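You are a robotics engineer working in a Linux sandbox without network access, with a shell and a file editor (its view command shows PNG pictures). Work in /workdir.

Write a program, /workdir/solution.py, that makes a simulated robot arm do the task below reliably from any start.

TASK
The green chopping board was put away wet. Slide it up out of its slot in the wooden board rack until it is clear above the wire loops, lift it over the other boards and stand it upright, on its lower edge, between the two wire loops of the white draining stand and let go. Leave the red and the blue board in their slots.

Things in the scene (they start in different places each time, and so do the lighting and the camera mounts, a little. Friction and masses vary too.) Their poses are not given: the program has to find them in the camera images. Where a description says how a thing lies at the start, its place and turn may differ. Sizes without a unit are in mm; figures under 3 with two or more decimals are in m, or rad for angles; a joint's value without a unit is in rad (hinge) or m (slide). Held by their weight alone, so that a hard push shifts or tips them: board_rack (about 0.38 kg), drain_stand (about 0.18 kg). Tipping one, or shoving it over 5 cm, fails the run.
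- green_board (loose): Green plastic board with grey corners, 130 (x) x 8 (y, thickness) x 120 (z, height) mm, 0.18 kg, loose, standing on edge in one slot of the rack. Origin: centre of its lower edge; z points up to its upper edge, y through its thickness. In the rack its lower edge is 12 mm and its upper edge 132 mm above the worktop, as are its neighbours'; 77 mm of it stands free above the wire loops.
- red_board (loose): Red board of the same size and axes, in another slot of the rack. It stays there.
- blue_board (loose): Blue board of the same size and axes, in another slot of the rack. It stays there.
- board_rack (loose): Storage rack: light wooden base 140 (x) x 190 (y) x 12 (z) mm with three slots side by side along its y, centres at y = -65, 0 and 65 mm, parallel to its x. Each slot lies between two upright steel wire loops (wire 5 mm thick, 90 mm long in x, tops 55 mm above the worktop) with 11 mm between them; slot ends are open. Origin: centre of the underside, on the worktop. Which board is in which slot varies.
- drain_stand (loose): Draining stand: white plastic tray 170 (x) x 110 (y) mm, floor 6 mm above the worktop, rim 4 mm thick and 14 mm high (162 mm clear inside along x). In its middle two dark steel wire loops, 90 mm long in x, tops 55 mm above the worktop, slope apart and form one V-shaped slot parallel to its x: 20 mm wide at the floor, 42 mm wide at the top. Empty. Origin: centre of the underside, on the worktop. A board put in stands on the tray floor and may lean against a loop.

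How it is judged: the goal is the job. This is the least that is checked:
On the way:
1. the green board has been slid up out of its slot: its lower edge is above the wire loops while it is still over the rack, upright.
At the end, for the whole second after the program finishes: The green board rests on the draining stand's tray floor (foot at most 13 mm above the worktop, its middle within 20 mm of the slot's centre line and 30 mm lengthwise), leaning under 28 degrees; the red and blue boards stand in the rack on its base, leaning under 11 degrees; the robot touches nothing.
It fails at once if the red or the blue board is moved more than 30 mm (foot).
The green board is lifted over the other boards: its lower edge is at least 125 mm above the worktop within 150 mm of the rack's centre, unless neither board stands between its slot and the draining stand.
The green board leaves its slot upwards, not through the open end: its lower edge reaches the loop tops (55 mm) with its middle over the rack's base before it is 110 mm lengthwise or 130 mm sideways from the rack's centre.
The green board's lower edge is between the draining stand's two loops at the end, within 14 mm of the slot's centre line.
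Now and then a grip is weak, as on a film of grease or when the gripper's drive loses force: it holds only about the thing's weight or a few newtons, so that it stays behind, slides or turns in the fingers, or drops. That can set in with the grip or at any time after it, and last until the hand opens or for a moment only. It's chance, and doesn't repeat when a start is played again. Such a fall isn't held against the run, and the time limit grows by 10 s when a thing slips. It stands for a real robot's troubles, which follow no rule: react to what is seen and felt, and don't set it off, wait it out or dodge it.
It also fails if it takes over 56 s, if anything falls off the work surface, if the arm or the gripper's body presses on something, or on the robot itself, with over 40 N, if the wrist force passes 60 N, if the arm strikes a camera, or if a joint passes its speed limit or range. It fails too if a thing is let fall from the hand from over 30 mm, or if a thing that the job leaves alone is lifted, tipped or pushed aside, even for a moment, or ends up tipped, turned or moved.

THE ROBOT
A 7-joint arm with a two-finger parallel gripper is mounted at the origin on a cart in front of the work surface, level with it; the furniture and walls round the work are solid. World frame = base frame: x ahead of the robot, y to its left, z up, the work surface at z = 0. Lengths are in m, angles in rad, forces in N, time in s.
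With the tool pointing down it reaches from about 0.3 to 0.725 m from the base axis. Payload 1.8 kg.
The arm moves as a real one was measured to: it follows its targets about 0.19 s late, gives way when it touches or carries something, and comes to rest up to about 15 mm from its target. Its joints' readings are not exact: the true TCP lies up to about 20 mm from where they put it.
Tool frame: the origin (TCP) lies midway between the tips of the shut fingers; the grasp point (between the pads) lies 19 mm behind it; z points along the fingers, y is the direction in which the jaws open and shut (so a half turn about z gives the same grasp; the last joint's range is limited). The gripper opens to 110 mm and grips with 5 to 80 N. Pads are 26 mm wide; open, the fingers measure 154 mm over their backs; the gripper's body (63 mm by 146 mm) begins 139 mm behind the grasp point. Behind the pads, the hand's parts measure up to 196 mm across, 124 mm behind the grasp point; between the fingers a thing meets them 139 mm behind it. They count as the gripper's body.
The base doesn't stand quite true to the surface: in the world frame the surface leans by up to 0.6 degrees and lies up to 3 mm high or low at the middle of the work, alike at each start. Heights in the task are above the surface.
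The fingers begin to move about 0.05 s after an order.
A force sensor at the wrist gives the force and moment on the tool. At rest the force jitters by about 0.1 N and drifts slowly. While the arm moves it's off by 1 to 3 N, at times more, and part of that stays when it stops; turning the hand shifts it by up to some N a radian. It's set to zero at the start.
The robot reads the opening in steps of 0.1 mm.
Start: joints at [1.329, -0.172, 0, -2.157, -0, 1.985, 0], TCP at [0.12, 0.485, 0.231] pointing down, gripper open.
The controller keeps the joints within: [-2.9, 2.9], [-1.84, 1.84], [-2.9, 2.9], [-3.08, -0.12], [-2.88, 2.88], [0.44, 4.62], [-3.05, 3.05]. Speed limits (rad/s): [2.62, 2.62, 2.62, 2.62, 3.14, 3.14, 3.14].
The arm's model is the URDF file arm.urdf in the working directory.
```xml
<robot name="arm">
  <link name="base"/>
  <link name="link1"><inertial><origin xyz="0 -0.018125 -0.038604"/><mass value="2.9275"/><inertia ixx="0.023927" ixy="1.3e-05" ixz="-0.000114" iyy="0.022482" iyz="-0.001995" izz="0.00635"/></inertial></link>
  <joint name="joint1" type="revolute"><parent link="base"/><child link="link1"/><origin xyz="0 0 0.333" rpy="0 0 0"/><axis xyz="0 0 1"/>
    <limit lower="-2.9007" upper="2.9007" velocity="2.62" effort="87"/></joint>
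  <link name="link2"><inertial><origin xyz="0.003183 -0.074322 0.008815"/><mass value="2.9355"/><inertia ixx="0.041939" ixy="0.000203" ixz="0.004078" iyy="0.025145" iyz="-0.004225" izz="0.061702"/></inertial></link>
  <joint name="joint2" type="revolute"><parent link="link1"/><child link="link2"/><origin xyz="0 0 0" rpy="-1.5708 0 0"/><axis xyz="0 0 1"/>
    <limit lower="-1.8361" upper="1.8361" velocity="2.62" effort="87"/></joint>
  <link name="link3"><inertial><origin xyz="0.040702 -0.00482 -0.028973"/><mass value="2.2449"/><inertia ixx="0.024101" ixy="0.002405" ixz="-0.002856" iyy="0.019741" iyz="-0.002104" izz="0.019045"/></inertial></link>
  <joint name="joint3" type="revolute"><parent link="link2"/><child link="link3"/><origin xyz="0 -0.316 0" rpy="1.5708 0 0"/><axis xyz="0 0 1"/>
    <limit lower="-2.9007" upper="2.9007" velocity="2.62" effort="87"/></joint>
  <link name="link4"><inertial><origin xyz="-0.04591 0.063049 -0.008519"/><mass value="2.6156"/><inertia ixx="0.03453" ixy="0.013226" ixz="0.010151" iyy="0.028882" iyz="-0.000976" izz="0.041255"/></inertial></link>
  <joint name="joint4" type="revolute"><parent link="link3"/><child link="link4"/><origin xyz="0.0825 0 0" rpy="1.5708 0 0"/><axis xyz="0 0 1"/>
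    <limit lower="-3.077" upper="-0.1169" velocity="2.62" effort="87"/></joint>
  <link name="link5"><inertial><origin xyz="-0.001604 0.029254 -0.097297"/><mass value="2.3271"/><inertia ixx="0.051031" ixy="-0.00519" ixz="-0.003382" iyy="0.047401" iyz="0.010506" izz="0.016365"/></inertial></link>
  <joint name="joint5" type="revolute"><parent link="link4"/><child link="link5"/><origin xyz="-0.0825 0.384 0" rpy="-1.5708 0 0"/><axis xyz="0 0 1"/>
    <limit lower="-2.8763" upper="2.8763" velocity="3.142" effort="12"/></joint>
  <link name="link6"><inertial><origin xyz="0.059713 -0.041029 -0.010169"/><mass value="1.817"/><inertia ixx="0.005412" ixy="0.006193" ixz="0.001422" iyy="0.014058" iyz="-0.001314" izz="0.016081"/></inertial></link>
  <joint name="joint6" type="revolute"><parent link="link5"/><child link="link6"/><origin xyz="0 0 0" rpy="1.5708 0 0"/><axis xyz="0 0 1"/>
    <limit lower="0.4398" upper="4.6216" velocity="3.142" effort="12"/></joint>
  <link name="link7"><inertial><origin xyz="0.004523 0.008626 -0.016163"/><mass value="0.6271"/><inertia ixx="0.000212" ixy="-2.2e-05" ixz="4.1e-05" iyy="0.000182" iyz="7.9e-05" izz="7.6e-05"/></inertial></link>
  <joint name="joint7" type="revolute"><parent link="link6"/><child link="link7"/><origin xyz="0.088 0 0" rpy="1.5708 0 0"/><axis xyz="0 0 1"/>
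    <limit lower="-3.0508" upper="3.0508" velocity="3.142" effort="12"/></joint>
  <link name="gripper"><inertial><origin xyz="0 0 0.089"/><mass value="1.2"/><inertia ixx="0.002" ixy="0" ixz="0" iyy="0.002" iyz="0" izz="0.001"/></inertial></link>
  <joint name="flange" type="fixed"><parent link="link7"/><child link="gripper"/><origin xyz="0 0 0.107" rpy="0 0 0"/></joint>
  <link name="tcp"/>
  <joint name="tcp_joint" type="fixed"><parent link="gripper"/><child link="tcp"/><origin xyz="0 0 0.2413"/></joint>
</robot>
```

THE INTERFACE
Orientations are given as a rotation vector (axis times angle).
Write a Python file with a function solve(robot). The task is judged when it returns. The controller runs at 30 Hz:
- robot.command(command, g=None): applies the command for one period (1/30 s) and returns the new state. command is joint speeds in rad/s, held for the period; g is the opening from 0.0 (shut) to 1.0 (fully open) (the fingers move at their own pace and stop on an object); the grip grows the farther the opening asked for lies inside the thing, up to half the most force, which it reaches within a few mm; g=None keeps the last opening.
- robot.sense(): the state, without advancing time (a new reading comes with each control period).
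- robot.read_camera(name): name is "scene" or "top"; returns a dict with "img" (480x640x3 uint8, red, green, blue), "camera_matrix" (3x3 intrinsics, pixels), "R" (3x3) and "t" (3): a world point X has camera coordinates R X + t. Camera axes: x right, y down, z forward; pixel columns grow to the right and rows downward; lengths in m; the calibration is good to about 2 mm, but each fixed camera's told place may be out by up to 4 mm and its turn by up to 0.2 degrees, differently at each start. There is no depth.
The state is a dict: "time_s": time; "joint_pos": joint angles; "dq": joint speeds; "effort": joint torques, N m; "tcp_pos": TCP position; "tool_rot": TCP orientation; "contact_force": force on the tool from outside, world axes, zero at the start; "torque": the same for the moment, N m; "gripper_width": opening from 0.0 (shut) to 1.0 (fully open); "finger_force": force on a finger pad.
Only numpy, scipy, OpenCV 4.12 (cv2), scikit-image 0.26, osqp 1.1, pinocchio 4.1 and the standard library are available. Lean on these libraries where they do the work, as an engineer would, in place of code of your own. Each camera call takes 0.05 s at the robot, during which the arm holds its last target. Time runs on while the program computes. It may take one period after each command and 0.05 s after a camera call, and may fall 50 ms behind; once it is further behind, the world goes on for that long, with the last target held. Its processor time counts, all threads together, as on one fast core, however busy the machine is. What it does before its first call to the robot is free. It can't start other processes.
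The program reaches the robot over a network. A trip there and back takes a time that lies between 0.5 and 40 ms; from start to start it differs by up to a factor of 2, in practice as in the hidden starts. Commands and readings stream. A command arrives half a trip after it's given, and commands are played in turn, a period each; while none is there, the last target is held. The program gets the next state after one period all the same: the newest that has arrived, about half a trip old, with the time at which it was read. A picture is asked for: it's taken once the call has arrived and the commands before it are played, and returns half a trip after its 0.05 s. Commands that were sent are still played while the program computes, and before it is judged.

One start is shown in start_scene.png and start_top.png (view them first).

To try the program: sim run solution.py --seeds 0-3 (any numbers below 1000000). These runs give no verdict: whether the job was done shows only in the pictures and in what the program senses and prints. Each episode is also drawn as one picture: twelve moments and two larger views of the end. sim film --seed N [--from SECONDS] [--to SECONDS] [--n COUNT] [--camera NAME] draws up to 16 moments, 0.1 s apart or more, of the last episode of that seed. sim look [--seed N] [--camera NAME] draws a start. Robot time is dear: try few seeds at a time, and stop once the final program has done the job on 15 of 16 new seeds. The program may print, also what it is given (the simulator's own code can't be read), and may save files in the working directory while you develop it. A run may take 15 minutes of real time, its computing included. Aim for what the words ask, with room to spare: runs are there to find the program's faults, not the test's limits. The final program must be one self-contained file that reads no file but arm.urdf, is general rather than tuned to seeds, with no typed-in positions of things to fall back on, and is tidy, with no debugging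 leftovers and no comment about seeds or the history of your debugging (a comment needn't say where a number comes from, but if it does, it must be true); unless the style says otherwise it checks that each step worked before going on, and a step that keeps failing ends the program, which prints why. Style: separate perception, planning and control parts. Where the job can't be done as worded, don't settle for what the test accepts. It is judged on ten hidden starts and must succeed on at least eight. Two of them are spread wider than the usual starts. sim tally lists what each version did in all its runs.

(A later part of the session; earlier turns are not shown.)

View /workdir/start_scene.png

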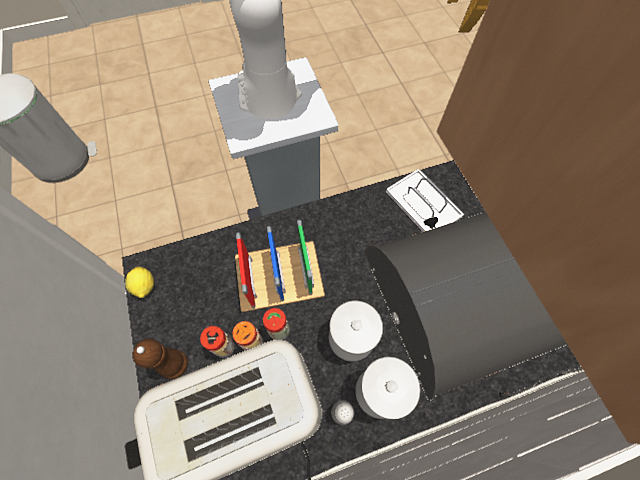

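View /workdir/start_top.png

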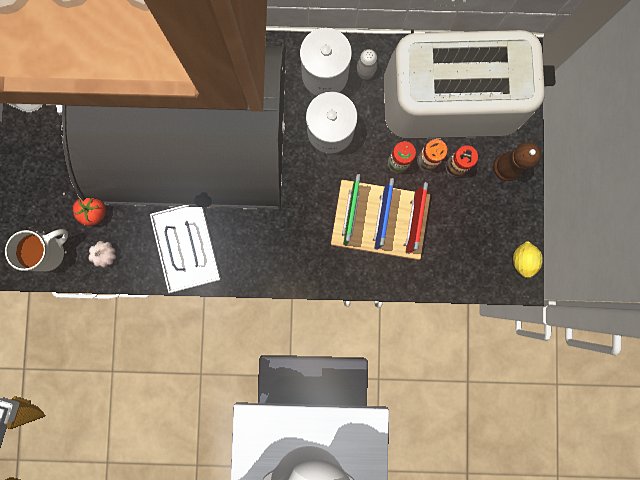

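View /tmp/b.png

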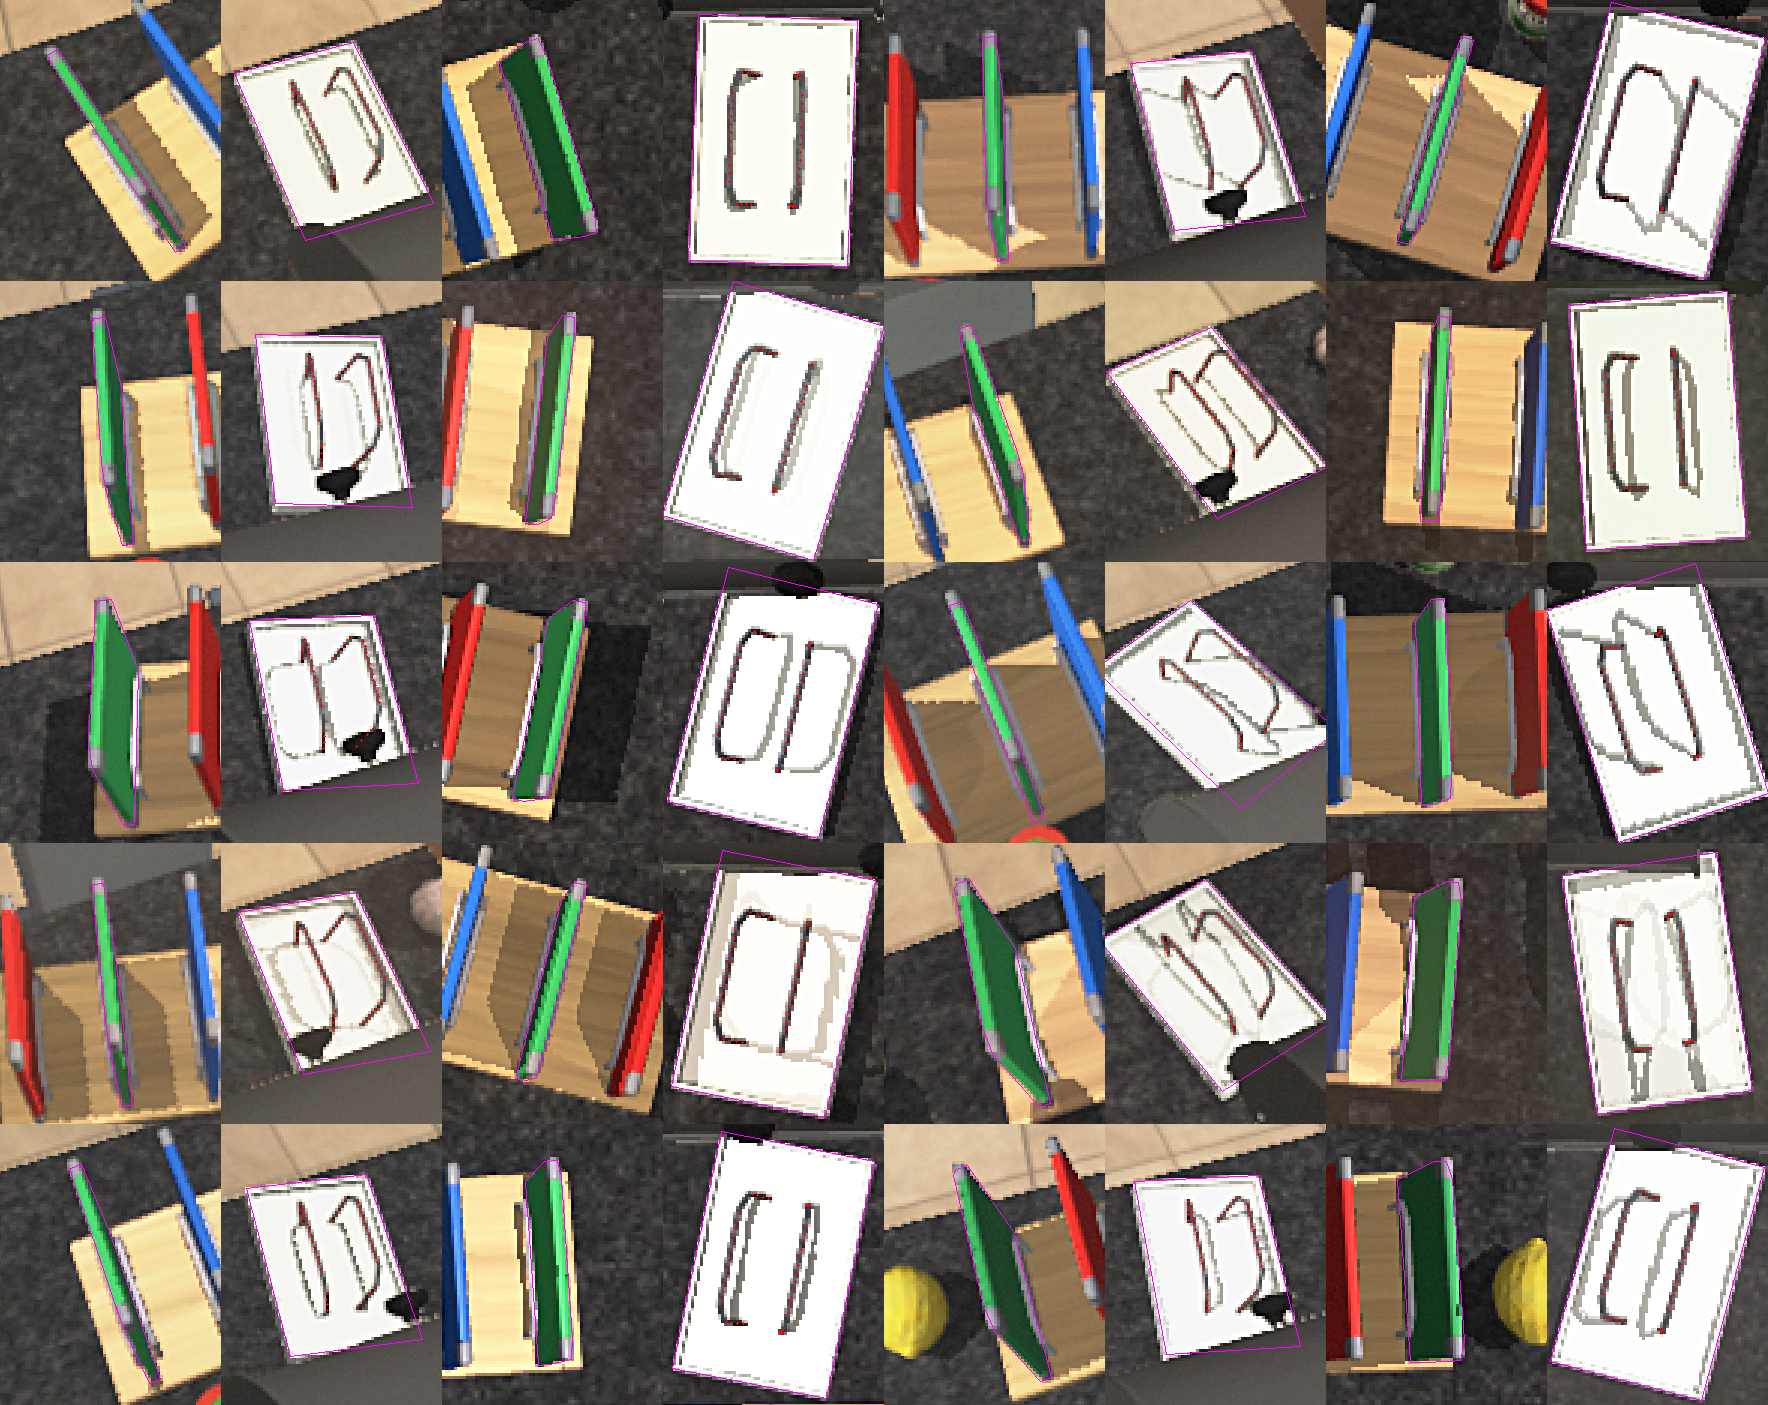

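```bash
cd /workdir; python3 - <<'E'
s=open('solution.py').read()
s=s.replace('''def spot_stand(top):''','''def clear_of_wires(picture, points, board):
    """The points of a standing board's outline that no wire loop beside it can have caused."""
    wires = transform(board, mirrored((0.048, 0.012, 0.0), (0.048, 0.012, 0.045)))
    upper_edge = transform(board, BOARD_GREEN[4:])
    return points[(distance_outside(points, picture.project(wires)) > 1)
                  | (distance_outside(points, picture.project(upper_edge)) < 1)]


def spot_stand(top):''')
s=s.replace('''        views = [(p, outline(mask), StandView(p, stand)) for p, mask in zip(pictures, masks)]
''','''        views = [(picture, clear_of_wires(picture, outline(mask), board), StandView(picture, stand))
                 for picture, mask in zip(pictures, masks)]
''')
s=s.replace('''        return best * make_pose(-BOARD_CENTRE)
''','''        board = best * make_pose(-BOARD_CENTRE)
        outlines = [clear_of_wires(*view, board) for view in zip(pictures, outlines)]
        return refined(best) * make_pose(-BOARD_CENTRE)
''')
s=s.replace('''VIEW_TILT =''','''SET_BACK = 0.007             # along the slot towards the robot, away from the bread bin
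VIEW_TILT =''')
s=s.replace("transform(stand, UP * TRAY_FLOOR) - foot","transform(stand, np.array([-SET_BACK, 0.0, TRAY_FLOOR])) - foot")
s=s.replace('''not to be seen")
    return best
''','''not to be seen")
    return make_pose(best.translation, yaw_of(best))
''')
s=s.replace("on the tray floor in the middle of the slot","on the tray floor, on the slot's centre line")
open('solution.py','w').write(s)
E
export OMP_NUM_THREADS=1; python3 /tmp/t1.py
cat > /tmp/t2.py <<'E'
import sys;sys.path.insert(0,'/tmp')
from t1 import *
import solution as S
for e in range(3):
    log,pics=pickle.load(open(f'data/e2_{e}.pkl','rb'));r=R(pics[0][0]);P=Perception(r);P.survey();K=Kinematics();tags=[]
    for i,(d,s) in enumerate(pics):
        r.d=d
        for n in d:
            if i==0 or n=='top' and i not in(2,3,4):continue
            f=P.fingers(n,K.forward(s['joint_pos'],np.zeros(10)),s['gripper_width']*.11)
            if f is None:print(e,i,n,'none');continue
            inn=f[1]-f[0].project(transform(K.forward(s['joint_pos']),GRASP_POINT))
            K.add_sighting(s['joint_pos'],*f);tags.append((i,n,inn))
    print(K.errors*1e3)
    for t,(q,p,px) in zip(tags,K.sightings):print(*t,px-p.project(transform(K.forward(q),GRASP_POINT)),(K.forward(q).translation-K.forward(q,np.zeros(10)).translation)*1e3)
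    if e==0:
        d,s=pics[8];r.d=d;p=P.picture('scene');T=K.forward(s['joint_pos']);m=p.saturation(11,27)
        for b,h,t in FINGER_SECTIONS:
            xs=np.arange(-.02,.02,.0002);u=p.project(transform(T,np.c_[xs,0*xs-t,0*xs-min(max(b,.004),.105)]));print(b,(ndimage.map_coordinates(m,u.T[::-1],order=1)>115).sum()*.2)
E
python3 /tmp/t2.py
```

```text
data/s0.pkl 0.37 [ 512.8 -129.1   12.2   -0.6   -0.   -16.7] [484.4 288.2   1.3  -0.    0.    7.6] again [-0.3  0.3 11.2 -0.3 -2.5  0.4] [-0.7 -0.   0.2] [ 0.4  2.4  1.3 -2.3 -0.1  0.3] [-0.2  1.3 -0.9 -1.6 -0.6  0. ]
data/s1.pkl 0.24 [ 523.9 -255.5   11.8   -1.1   -0.    15.5] [469.7 154.   -1.   -0.   -0.   -3.2] again [-0.9  1.7 -1.9  1.1  0.9 -0.6] [ 0.  -0.2  0.1] [ 1.  -1.2  0.1  1.   0.6 -0.1] [ 1.2 -0.8 -0.7  0.9  1.3  0.2]
data/s11.pkl 0.23 [552.6 -94.6  12.3  -0.5  -0.  -16.2] [463.3 281.   -0.2   0.   -0.  -12.8] again [-1.3  0.2 15.6 -0.1  2.1  0.1] [-0.   0.1  0.1] [ 0.2  0.5  0.7 -0.5 -0.6 -0.1] [ 0.1  0.1 -0.7 -0.1 -0.2  0.4]
data/s13.pkl 0.27 [ 531.5 -169.5   12.    -0.7   -0.    -8.3] [467.3 284.6   0.8   0.1   0.1 -17.5] again [-0.7  0.3 13.7 -0.4 -2.6  0.5] [-0.2  0.   0.3] [-0.1  0.9  0.2 -1.1 -0.2  0.5] [-0.3  0.7  0.3 -0.9 -0.2 -0.3]
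data/s17.pkl 0.25 [490.3 -57.7  11.7  -0.4   0.   -4.8] [465.2 300.5  -0.6  -0.   -0.    3.8] again [-3.4  0.2 -1.4  0.1  7.1  0.3] [-0.2 -0.1 -0. ] [ 0.3 -0.1  0.4  0.1 -0.3 -0. ] [ 0.3 -0.  -1.   0.  -0.3  0.3]
data/s2.pkl 0.26 [ 483.  -257.1   11.8   -1.    -0.   -14. ] [479.8 260.9   0.2   0.   -0.  -15.4] again [ 0.3 -0.  -1.1  0.1 -0.7  0.3] [-0.6  0.   0.1] [-0.3  0.8 -1.4 -0.7 -0.   0.3] [-0.7  1.3  0.8 -1.7 -0.8 -0.4]
data/s20.pkl 0.26 [ 539.8 -162.7   11.6    0.2    0.     0.2] [474.4 176.2   0.8  -0.1   0.1  16.7] again [-0.8 -1.8 -0.5 -1.   2.6  0.2] [-0.9 -0.8 -0.3] [-0.4  0.3  0.5 -0.5 -0.6  0.2] [-0.4 -0.3 -0.2  0.3 -1.3  0. ]
data/s23.pkl 0.29 [ 499.3 -111.1   12.1   -0.6   -0.   -13.6] [477.5 313.2  -0.7   0.1  -0.   -9.8] again [ 0.1 -0.   8.2 -0.1 -2.   0.4] [-0.4  0.2  0.1] [-0.   1.2 -0.3 -1.  -0.3  0.5] [-0.5  1.  -0.7 -1.3 -1.  -0.2]
data/s25.pkl 0.28 [ 478.2 -307.1   13.1   -1.2   -0.    -4.2] [473.1 102.1  -1.9  -0.   -0.    9.8] again [ 0.4  0.7  8.8 -0.6 -0.6  0.1] [ 0.2 -0.2 -0. ] [ 0.4  0.6  0.1 -0.3 -0.2 -1. ] [ 0.1  0.5 -1.3 -0.6 -0.4  1.1]
data/s3.pkl 0.26 [ 527.6 -219.7   12.2   -1.3   -0.     2.7] [467.7 220.3  -0.2   0.    0.  -11.7] again [-0.2  0.7  5.4  0.1 -0.9  0.3] [-0.5 -0.   0.1] [-0.5 -0.1 -0.5  0.1 -0.4  0. ] [-0.5 -0.1  0.5  0.3 -0.8  0. ]
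data/s30.pkl 0.29 [ 477.6 -351.1   12.2   -1.7   -0.     3.3] [473.9 234.3  -0.5  -0.1   0.  -13.5] again [-0.2 -0.8 -3.1 -0.   1.5 -0.7] [-0.2 -1.  -0.1] [-1.4 -0.7  1.9  0.7 -1.7 -1.1] [-1.  -1.  -1.4  1.5 -1.8  1.3]
data/s4.pkl 0.23 [ 544.5 -120.8   12.5   -1.9   -0.   -13.9] [474.  257.7  -0.4   0.    0.  -11.4] again [ 2.4  0.6  1.7  0.2 -7.5  0.9] [-0.4 -0.1 -0.1] [ 0.7  0.9  1.  -0.8  0.1 -0.3] [ 0.6  0.4 -1.3 -0.6  0.2  0.3]
data/s5.pkl 0.25 [ 505.8 -197.6   12.2   -0.8   -0.    -6.7] [467.5 215.1  -0.1   0.    0.1 -15.8] again [ 2.9 -0.1  9.1 -0.7 -2.6  0.4] [-0.3 -0.1  0.1] [ 0.5  0.1  1.2 -0.4 -0.   0. ] [ 0.6 -0.4 -0.9  0.6  0.3  0.2]
0 5 scene none
0 6 scene none
[  2.1  26.1  10.   -2.8  17.5 -10.3  -0.   -0.   -2.6   3.6]
1 scene [-2.1 -2.5] [ 0.5 -1.4] [-13.3   2.3 -11.6]
2 scene [-0.2  2.7] [-0.1  0.6] [ -9.5   0.7 -12.7]
2 top [-0.9  2. ] [-0.1 -0.3] [ -9.5   0.7 -12.7]
3 scene [-0.3  1.4] [-0.1  1. ] [ -9.5   0.8 -12.7]
3 top [-0.4  0.3] [-0.4 -0.2] [ -9.5   0.8 -12.7]
4 scene [-0.7  1. ] [-0.3  0.7] [ -6.1   6.2 -13.3]
4 top [-0.5  1.6] [-0.4  1.2] [ -6.1   6.2 -13.3]
7 scene [-1.7  0.1] [-1.3 -3.2] [  2.2   8.7 -16.1]
8 scene [ 3.2 10.7] [2.3 7.4] [  2.2   8.7 -16.1]
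9 scene [-2.1 -4.1] [-1.4 -2.6] [  2.2   8.7 -16.1]
10 scene [-0.9 -1.6] [-0.6 -1. ] [ -2.5  11.2 -12.2]
11 scene [ 0.9 -2.4] [ 0.5 -1.7] [-12.4   3.2 -11.7]
0.0 0.0
0.02 24.8
0.04 25.400000000000002
0.06 26.0
0.08 25.200000000000003
0.115 25.6
1 5 scene none
1 6 scene none
[ -0.3   1.5  11.5  -6.8  18.3 -17.4  -0.    4.   -1.1  -3.2]
1 scene [-1.3 -1.3] [ 0.1 -0.5] [-9.   3.6 -8.4]
2 scene [0.4 3. ] [0.1 0.4] [ -4.7   1.3 -11.6]
2 top [-0.7  1.1] [-0.2 -0.2] [ -4.7   1.3 -11.6]
3 scene [-0.5  0.9] [-0.3  0.3] [ -4.7   1.4 -11.6]
3 top [0.1 0.3] [ 0.1 -0. ] [ -4.7   1.4 -11.6]
4 scene [1. 1.] [-0.  1.] [ -2.2   7.8 -11.4]
4 top [-0.2  0.8] [0.2 0.3] [ -2.2   7.8 -11.4]
7 scene [ 0.8 -1.4] [ 0.3 -0.6] [ 0.8 12.8 -8.5]
8 scene [-0.1 -0.6] [-0.1 -0.3] [-8.9  4.2 -8.5]
2 4 scene none
2 5 scene none
2 6 scene none
[ -2.5   1.5  11.2  -6.4  19.4 -17.1   0.    5.4  -0.9  -3.3]
1 scene [-1.2 -0.7] [-0.2 -0.5] [-6.9  3.1 -8.3]
2 scene [0.4 3.1] [0.2 0.4] [ -3.    0.4 -11.4]
2 top [-0.1  0.8] [ 0.2 -0.3] [ -3.    0.4 -11.4]
3 scene [-0.2  1.4] [-0.2  0.8] [ -3.    0.5 -11.4]
3 top [-0.2  0.2] [-0.1 -0.3] [ -3.    0.5 -11.4]
4 top [-0.8  0.8] [0.3 0.3] [ -0.8   6.8 -11.2]
7 scene [ 1.9 -0.4] [ 0.5 -0.3] [ 1.9 12.  -8.4]
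8 scene [ 0.  -0.5] [-0.  -0.3] [-6.8  3.6 -8.4]
```

```bash
cd /workdir; python3 - <<'E'
import re
s=open('solution.py').read()
a=s.index('# Sections of a finger');b=s.index('# ---------------------------------------------------------------------------------- perc')
s=s[:a]+'''FINGER_WIDTH = 0.026
# Distance behind a finger's tip, and its thickness there.
FINGER_PROFILE = ((0.0, 0.0005), (0.02, 0.0108), (0.04, 0.0195), (0.06, 0.026), (0.08, 0.032),
                  (0.115, 0.040))


def finger_shapes(opening):
    """Corner points of the two wedge-shaped fingers in the tool frame."""
    return [np.array([[x * FINGER_WIDTH / 2, side * (opening / 2 + y), -behind]
                      for behind, thickness in FINGER_PROFILE
                      for x in (-1, 1) for y in (0.0, thickness)]) for side in (-1, 1)]


'''+s[b:]
a=s.index('        for name, picture in zip(self.CAMERAS, pictures):\n            green');b=s.index('        rough = self.fit_free')
s=s[:a]+"        masks = [largest_cluster(picture.green()) for picture in pictures]\n"+s[b:]
s=s.replace('''        stand = spot_stand(pictures[1])
''','''        for name, picture in zip(self.CAMERAS, pictures):
            board_area = grown(picture.silhouette(transform(board, BOARD_GREEN)), 6)
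            self.other_green[name] = grown(picture.green() & ~board_area, 1)
            self.other_ochre[name] = picture.saturation(11, 27)
        stand = spot_stand(pictures[1])
''')
s=s.replace('''def outline(mask):''','''def largest_cluster(mask):
    """The largest group of regions that lie close together."""
    mask = solid(mask, 8)
    labels, _ = ndimage.label(grown(mask, 7))
    return mask & (labels == np.bincount(labels[mask], minlength=1).argmax())


def outline(mask):''')
s=s.replace('''def filled(contours, picture):
    return cv2.drawContours(np.zeros(picture.image.shape[:2], np.uint8), contours, -1, 1, -1) > 0''','''def solid(mask, least_area):
    """The mask without its specks, cracks and holes."""
    return cv2.drawContours(np.zeros(mask.shape, np.uint8), blobs(mask, least_area), -1, 1, -1) > 0''')
s=re.sub(r'filled\(blobs\((.*), (\d+)\), picture\)',r'solid(\1, \2)',s)
s=s.replace('''    return sorted((c for c in contours if cv2.contourArea(c) >= least_area),
                  key=cv2.contourArea, reverse=True)''','''    return [contour for contour in contours if cv2.contourArea(contour) >= least_area]''').replace(", largest first","")
open('solution.py','w').write(s)
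s=open('/tmp/t2.py').read()
s=s[:s.index('    if e==0')]
s=s.replace("import solution as S","""import solution as S
o=S.outline;last=[];tl=[]
def oo(m):last[:]=[o(m)];return last[0]
S.outline=oo""").replace("            if f is None","""            if n=='scene' and i in(1,4,5,6):
                p=P.picture(n);im=cv2.resize(p.image,None,fx=3,fy=3,interpolation=0)
                for x in last[0]:cv2.circle(im,tuple((x*3+1).astype(int)),0,(0,255,255))
                tl.append(cv2.getRectSubPix(im,(301,301),tuple(np.round(p.project(s['tcp_pos'])*3-[0,50]))))
            if f is None""")+"cv2.imwrite('/tmp/b.png',np.vstack([np.hstack(tl[i:i+4]) for i in(0,4,8)])[...,::-1])"
open('/tmp/t2.py','w').write(s)
E
export OMP_NUM_THREADS=1; python3 /tmp/t1.py; python3 /tmp/t2.py
```

View /tmp/b.png

```text
data/s0.pkl 0.37 [ 512.8 -129.1   12.2   -0.6   -0.   -16.7] [484.4 288.2   1.3  -0.    0.    7.6] again [-0.3  0.3 11.2 -0.3 -2.5  0.4] [-0.7 -0.   0.2] [ 0.4  2.4  1.3 -2.3 -0.1  0.3] [-0.2  1.3 -0.9 -1.6 -0.6  0. ]
data/s1.pkl 0.24 [ 523.  -254.9   11.9   -0.5   -0.    15.5] [469.5 153.9  -1.2  -0.   -0.   -3.2] again [ 1.  -0.6  0.8 -0.4 -1.   0.3] [ 0.  -0.3  0.1] [ 1.1 -1.2  0.3  0.9  0.4 -0.2] [ 1.5 -0.7 -0.9  0.8  1.2  0.5]
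data/s11.pkl 0.36 [554.4 -94.9  12.3  -0.5   0.  -16.4] [463.5 281.1  -0.1   0.   -0.  -12.7] again [-2.8  0.3 16.5 -0.1  2.1  0.3] [0.  0.1 0.1] [ 0.2  0.5  0.6 -0.6 -0.3  0. ] [ 0.1 -0.  -0.7  0.1 -0.3  0.1]
data/s13.pkl 0.35 [ 533.9 -170.5   11.4   -1.    -0.    -8.5] [468.  284.2   1.6   0.1   0.1 -17.5] again [ 32.5  12.1  11.8   4.9 -22.1   2.1] [-0.2  0.   0.3] [-0.1  0.8  0.4 -1.1 -0.1  1.1] [-0.3  0.3  0.3 -0.4 -0.1 -1.1]
data/s17.pkl 0.27 [490.3 -57.7  11.7  -0.4   0.   -4.8] [465.2 300.5  -0.6  -0.   -0.    3.8] again [-3.4  0.2 -1.4  0.1  7.1  0.3] [-0.2 -0.1 -0. ] [ 0.3 -0.1  0.4  0.1 -0.3 -0. ] [ 0.3 -0.  -1.   0.  -0.3  0.3]
data/s2.pkl 0.28 [ 483.  -257.1   11.8   -1.    -0.   -14. ] [479.8 260.9   0.2   0.   -0.  -15.4] again [ 0.3 -0.  -1.1  0.1 -0.7  0.3] [-0.6  0.   0.1] [-0.3  0.8 -1.4 -0.7 -0.   0.3] [-0.7  1.3  0.8 -1.7 -0.8 -0.4]
data/s20.pkl 0.37 [ 561.6 -163.8   13.2   -0.7    0.1    0.9] [474.1 176.4   0.2  -0.1   0.   16.6] again [ 4.  -0.6 -0.5 -0.2 -4.5 -0.4] [-0.8 -0.8 -0.2] [-0.3  0.7  0.9 -0.5 -0.6 -0.6] [-0.4  0.   0.4  0.2 -1.4  0.6]
data/s23.pkl 0.3 [ 499.3 -111.1   12.1   -0.6   -0.   -13.6] [477.5 313.2  -0.7   0.1  -0.   -9.8] again [ 0.1 -0.   8.2 -0.1 -2.   0.4] [-0.4  0.2  0.1] [-0.   1.2 -0.3 -1.  -0.3  0.5] [-0.5  1.  -0.7 -1.3 -1.  -0.2]
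data/s25.pkl 0.29 [ 478.2 -307.1   13.1   -1.2   -0.    -4.2] [473.1 102.1  -1.9  -0.   -0.    9.8] again [ 0.4  0.7  8.8 -0.6 -0.6  0.1] [ 0.2 -0.2 -0. ] [ 0.4  0.6  0.1 -0.3 -0.2 -1. ] [ 0.1  0.5 -1.3 -0.6 -0.4  1.1]
data/s3.pkl 0.27 [ 527.6 -219.7   12.2   -1.3   -0.     2.7] [467.7 220.3  -0.2   0.    0.  -11.7] again [-0.2  0.7  5.4  0.1 -0.9  0.3] [-0.5 -0.   0.1] [-0.5 -0.1 -0.5  0.1 -0.4  0. ] [-0.5 -0.1  0.5  0.3 -0.8  0. ]
data/s30.pkl 0.3 [ 477.6 -351.1   12.2   -1.7   -0.     3.3] [473.9 234.3  -0.5  -0.1   0.  -13.5] again [-0.2 -0.8 -3.1 -0.   1.5 -0.7] [-0.2 -1.  -0.1] [-1.4 -0.7  1.9  0.7 -1.7 -1.1] [-1.  -1.  -1.4  1.5 -1.8  1.3]
data/s4.pkl 0.39 [ 573.4 -138.    13.3   -4.6    0.5  -24.4] [474.1 257.8  -0.7   0.    0.  -11.4] again [  0.6   5.6  -3.    0.6 -10.4   8.1] [-0.4 -0.1 -0. ] [ 0.7  1.1  0.9 -0.9  0.2 -0.5] [ 0.5  0.6 -0.7 -0.4  0.1  0.8]
data/s5.pkl 0.26 [ 505.8 -197.6   12.2   -0.8   -0.    -6.7] [467.5 215.1  -0.1   0.    0.1 -15.8] again [ 2.9 -0.1  9.1 -0.7 -2.6  0.4] [-0.3 -0.1  0.1] [ 0.5  0.1  1.2 -0.4 -0.   0. ] [ 0.6 -0.4 -0.9  0.6  0.3  0.2]
0 5 scene none
0 6 scene none
[  6.5   4.5   1.3  -4.3  21.2 -12.7   0.   -3.9  -2.   -4.8]
1 scene [-2.4 -3.5] [ 0.1 -1.4] [-14.5   3.  -10. ]
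2 scene [-0.4  3. ] [-0.2  0.8] [-10.7   0.9 -12.2]
2 top [-0.9  2.3] [-0.1 -0. ] [-10.7   0.9 -12.2]
3 scene [-0.2  1.5] [-0.1  1.2] [-10.7   0.9 -12.2]
3 top [-0.4  0.3] [-0.4  0. ] [-10.7   0.9 -12.2]
4 scene [-1.3  1.1] [0.  1.5] [ -8.2   5.7 -12. ]
4 top [-0.5  1.9] [-0.9  1.1] [ -8.2   5.7 -12. ]
7 scene [-2.3  0.4] [0.2 2.2] [ -4.4   8.6 -12.4]
8 scene [-1.5 -3.4] [-0.8 -1.4] [ -4.4   8.6 -12.4]
9 scene [-0.5 -1. ] [-0.5 -0.6] [ -4.4   8.6 -12.4]
10 scene [0.3 0.4] [0.  0.1] [ -5.5  10.  -10.1]
11 scene [ 0.7 -1.9] [ 0.4 -1.3] [-14.4   3.7 -10.1]
1 5 scene none
1 6 scene none
[  0.1   0.3  12.2  -5.6  19.  -18.8  -0.    1.8  -1.6  -3.8]
1 scene [-1.6 -2.4] [ 0.1 -0.7] [-11.3   3.9  -8. ]
2 scene [0.1 3.1] [0.2 0.5] [ -6.6   1.2 -11.3]
2 top [-0.6  1.4] [-0.1 -0.1] [ -6.6   1.2 -11.3]
3 scene [-0.4  1. ] [-0.2  0.5] [ -6.6   1.3 -11.3]
3 top [0.2 0.3] [0.1 0. ] [ -6.6   1.3 -11.3]
4 scene [0.5 1.2] [0.  1.3] [ -4.    7.8 -11. ]
4 top [-0.2  1.2] [0.1 0.5] [ -4.    7.8 -11. ]
7 scene [ 0.  -1.6] [ 0.1 -0.6] [-0.9 12.9 -8.1]
8 scene [ 0.2 -1. ] [ 0.1 -0.6] [-11.3   4.4  -8.1]
2 4 scene none
2 5 scene none
2 6 scene none
[ -2.1   0.4  11.7  -5.8  19.4 -18.3   0.    3.3  -1.2  -3.7]
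1 scene [-1.5 -1.7] [-0.1 -0.6] [-9.2  3.1 -8. ]
2 scene [0.2 3.2] [0.2 0.6] [ -5.    0.4 -11.3]
2 top [-0.  1.] [ 0.3 -0.2] [ -5.    0.4 -11.3]
3 scene [-0.1  1.4] [-0.1  0.9] [ -5.    0.5 -11.3]
3 top [-0.2  0.2] [-0.1 -0.2] [ -5.    0.5 -11.3]
4 top [-0.6  1.1] [0.1 0.6] [ -2.7   6.9 -11. ]
7 scene [ 1.2 -0.1] [ 0.3 -0.1] [ 0.  12.  -8.1]
8 scene [ 0.2 -0.8] [ 0.1 -0.4] [-9.2  3.6 -8.1]
```

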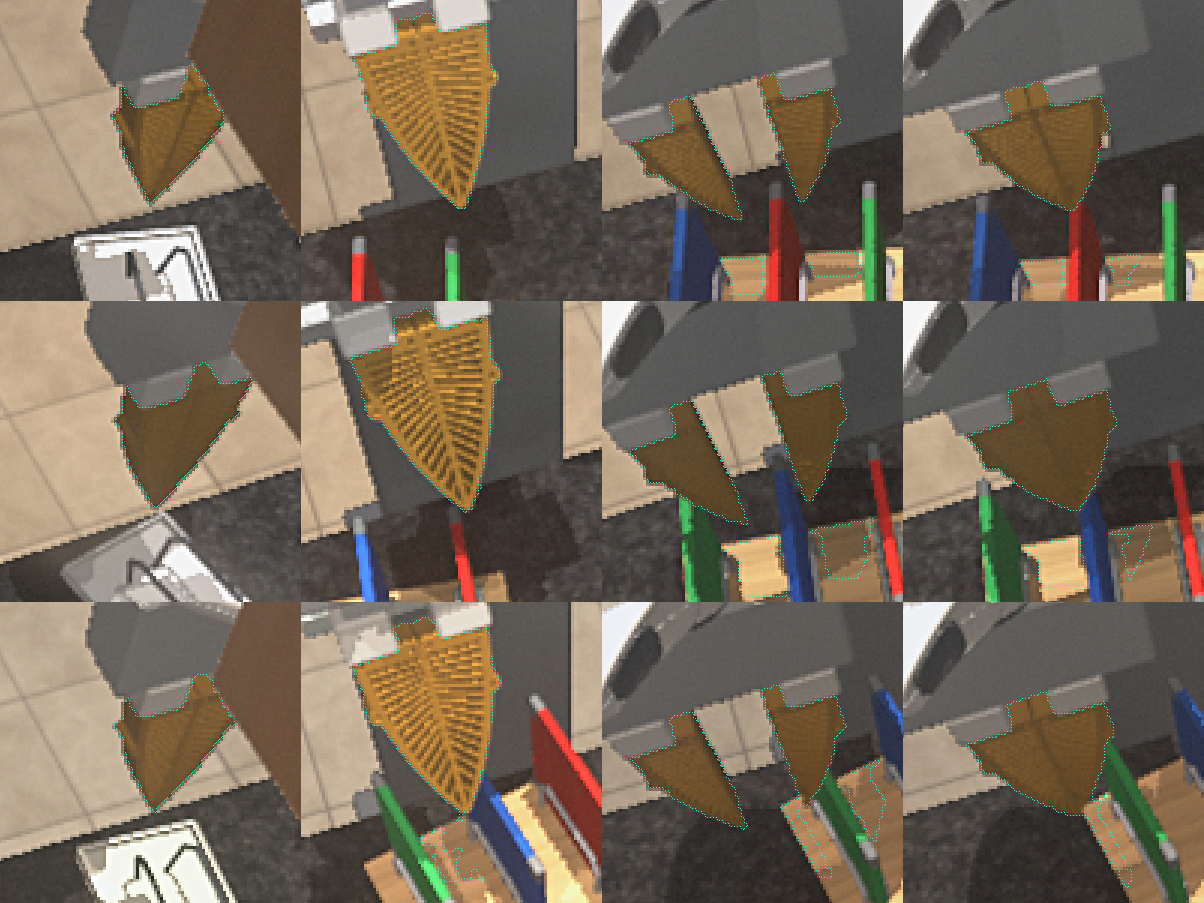

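```bash
cd /workdir; cat > /tmp/t3.py <<'E'
import sys;sys.path.insert(0,'/tmp')
from t1 import *
tl=[]
for k,X in((4,(.56,-.12)),(11,(.57,-.095)),(13,(.55,-.17)),(20,(.56,-.163)),(17,(.51,-.057)),(25,(.5,-.3))):
    d,_=pickle.load(open(f'data/s{k}.pkl','rb'));P=Perception(R(d))
    for n in P.CAMERAS:
        p=P.picture(n);im=cv2.resize(p.image,None,fx=4,fy=4,interpolation=0);g=p.green()
        for x in outline(g):cv2.circle(im,tuple((x*4+2).astype(int)),1,(255,0,255),-1)
        tl.append(cv2.getRectSubPix(im,(261,561),tuple(np.round(p.project(np.r_[X,.07])*4))))
        L,N=ndimage.label(g);h=cv2.cvtColor(p.image,cv2.COLOR_RGB2HSV)
        print(k,n,*[f"{(L==i).sum()}:{np.percentile(h[L==i][:,0],[5,50,95])}s{np.median(h[L==i][:,1])}" for i in range(1,N+1) if (L==i).sum()>8])
cv2.imwrite('/tmp/b.png',np.vstack([np.hstack(tl[:6]),np.hstack(tl[6:])])[...,::-1])
E
python3 /tmp/t3.py
```

View /tmp/b.png

```text
4 scene 30:[53.5 56.  59. ]s75.5 12:[51.  55.  56.9]s57.0 345:[42. 60. 66.]s123.0 34:[42.6 59.5 69. ]s129.0
4 top 42:[43.1 66.  73. ]s147.0 25:[48.  57.  67.8]s128.0 398:[60. 67. 71.]s179.0 103:[41.1 51.  57. ]s145.0
11 scene 14:[53.3 56.5 58. ]s73.0 380:[63. 68. 69.]s167.0 37:[43.8 62.  72.2]s131.0
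11 top 40:[47.9 63.  74. ]s140.0 35:[44.7 54.  66. ]s111.0 291:[64. 68. 70.]s171.0 90:[43. 52. 59.]s141.0 18:[67.  71.  74.2]s198.0
13 scene 23:[55. 57. 59.]s62.0 9:[53. 56. 57.]s59.0 470:[65.5 68.  71. ]s162.0 35:[44.7 66.  72.3]s135.0
13 top 39:[48. 64. 71.]s137.0 526:[44. 51. 68.]s118.0 99:[43. 52. 60.]s132.0
20 scene 15:[55.  56.  58.6]s70.0 223:[54. 68. 69.]s164.0 63:[48.1 69.  71. ]s151.0 38:[43.  62.5 72.2]s128.5
20 top 37:[49. 66. 73.]s148.0 29:[46.4 56.  65. ]s109.0 600:[66. 68. 70.]s160.5 91:[41. 51. 60.]s135.0
17 scene 14:[51.3 54.  55.4]s84.5 14:[49. 52. 55.]s78.5 442:[58. 66. 69.]s164.0 34:[43.6 58.5 72. ]s136.0
17 top 36:[48.  64.5 71. ]s144.0 315:[43. 63. 65.]s145.0 91:[40.5 50.  56.5]s141.0
25 scene 16:[51.5 54.  56.5]s72.5 879:[64.9 68.  69. ]s157.0 38:[42.9 63.  73. ]s133.0
25 top 36:[49.8 62.  72. ]s132.5 13:[43. 48. 53.]s101.0 88:[42. 51. 61.]s137.5 853:[53. 57. 66.]s110.0 9:[46.6 59.  68.2]s122.0 9:[44.8 64.  69.6]s149.0
```

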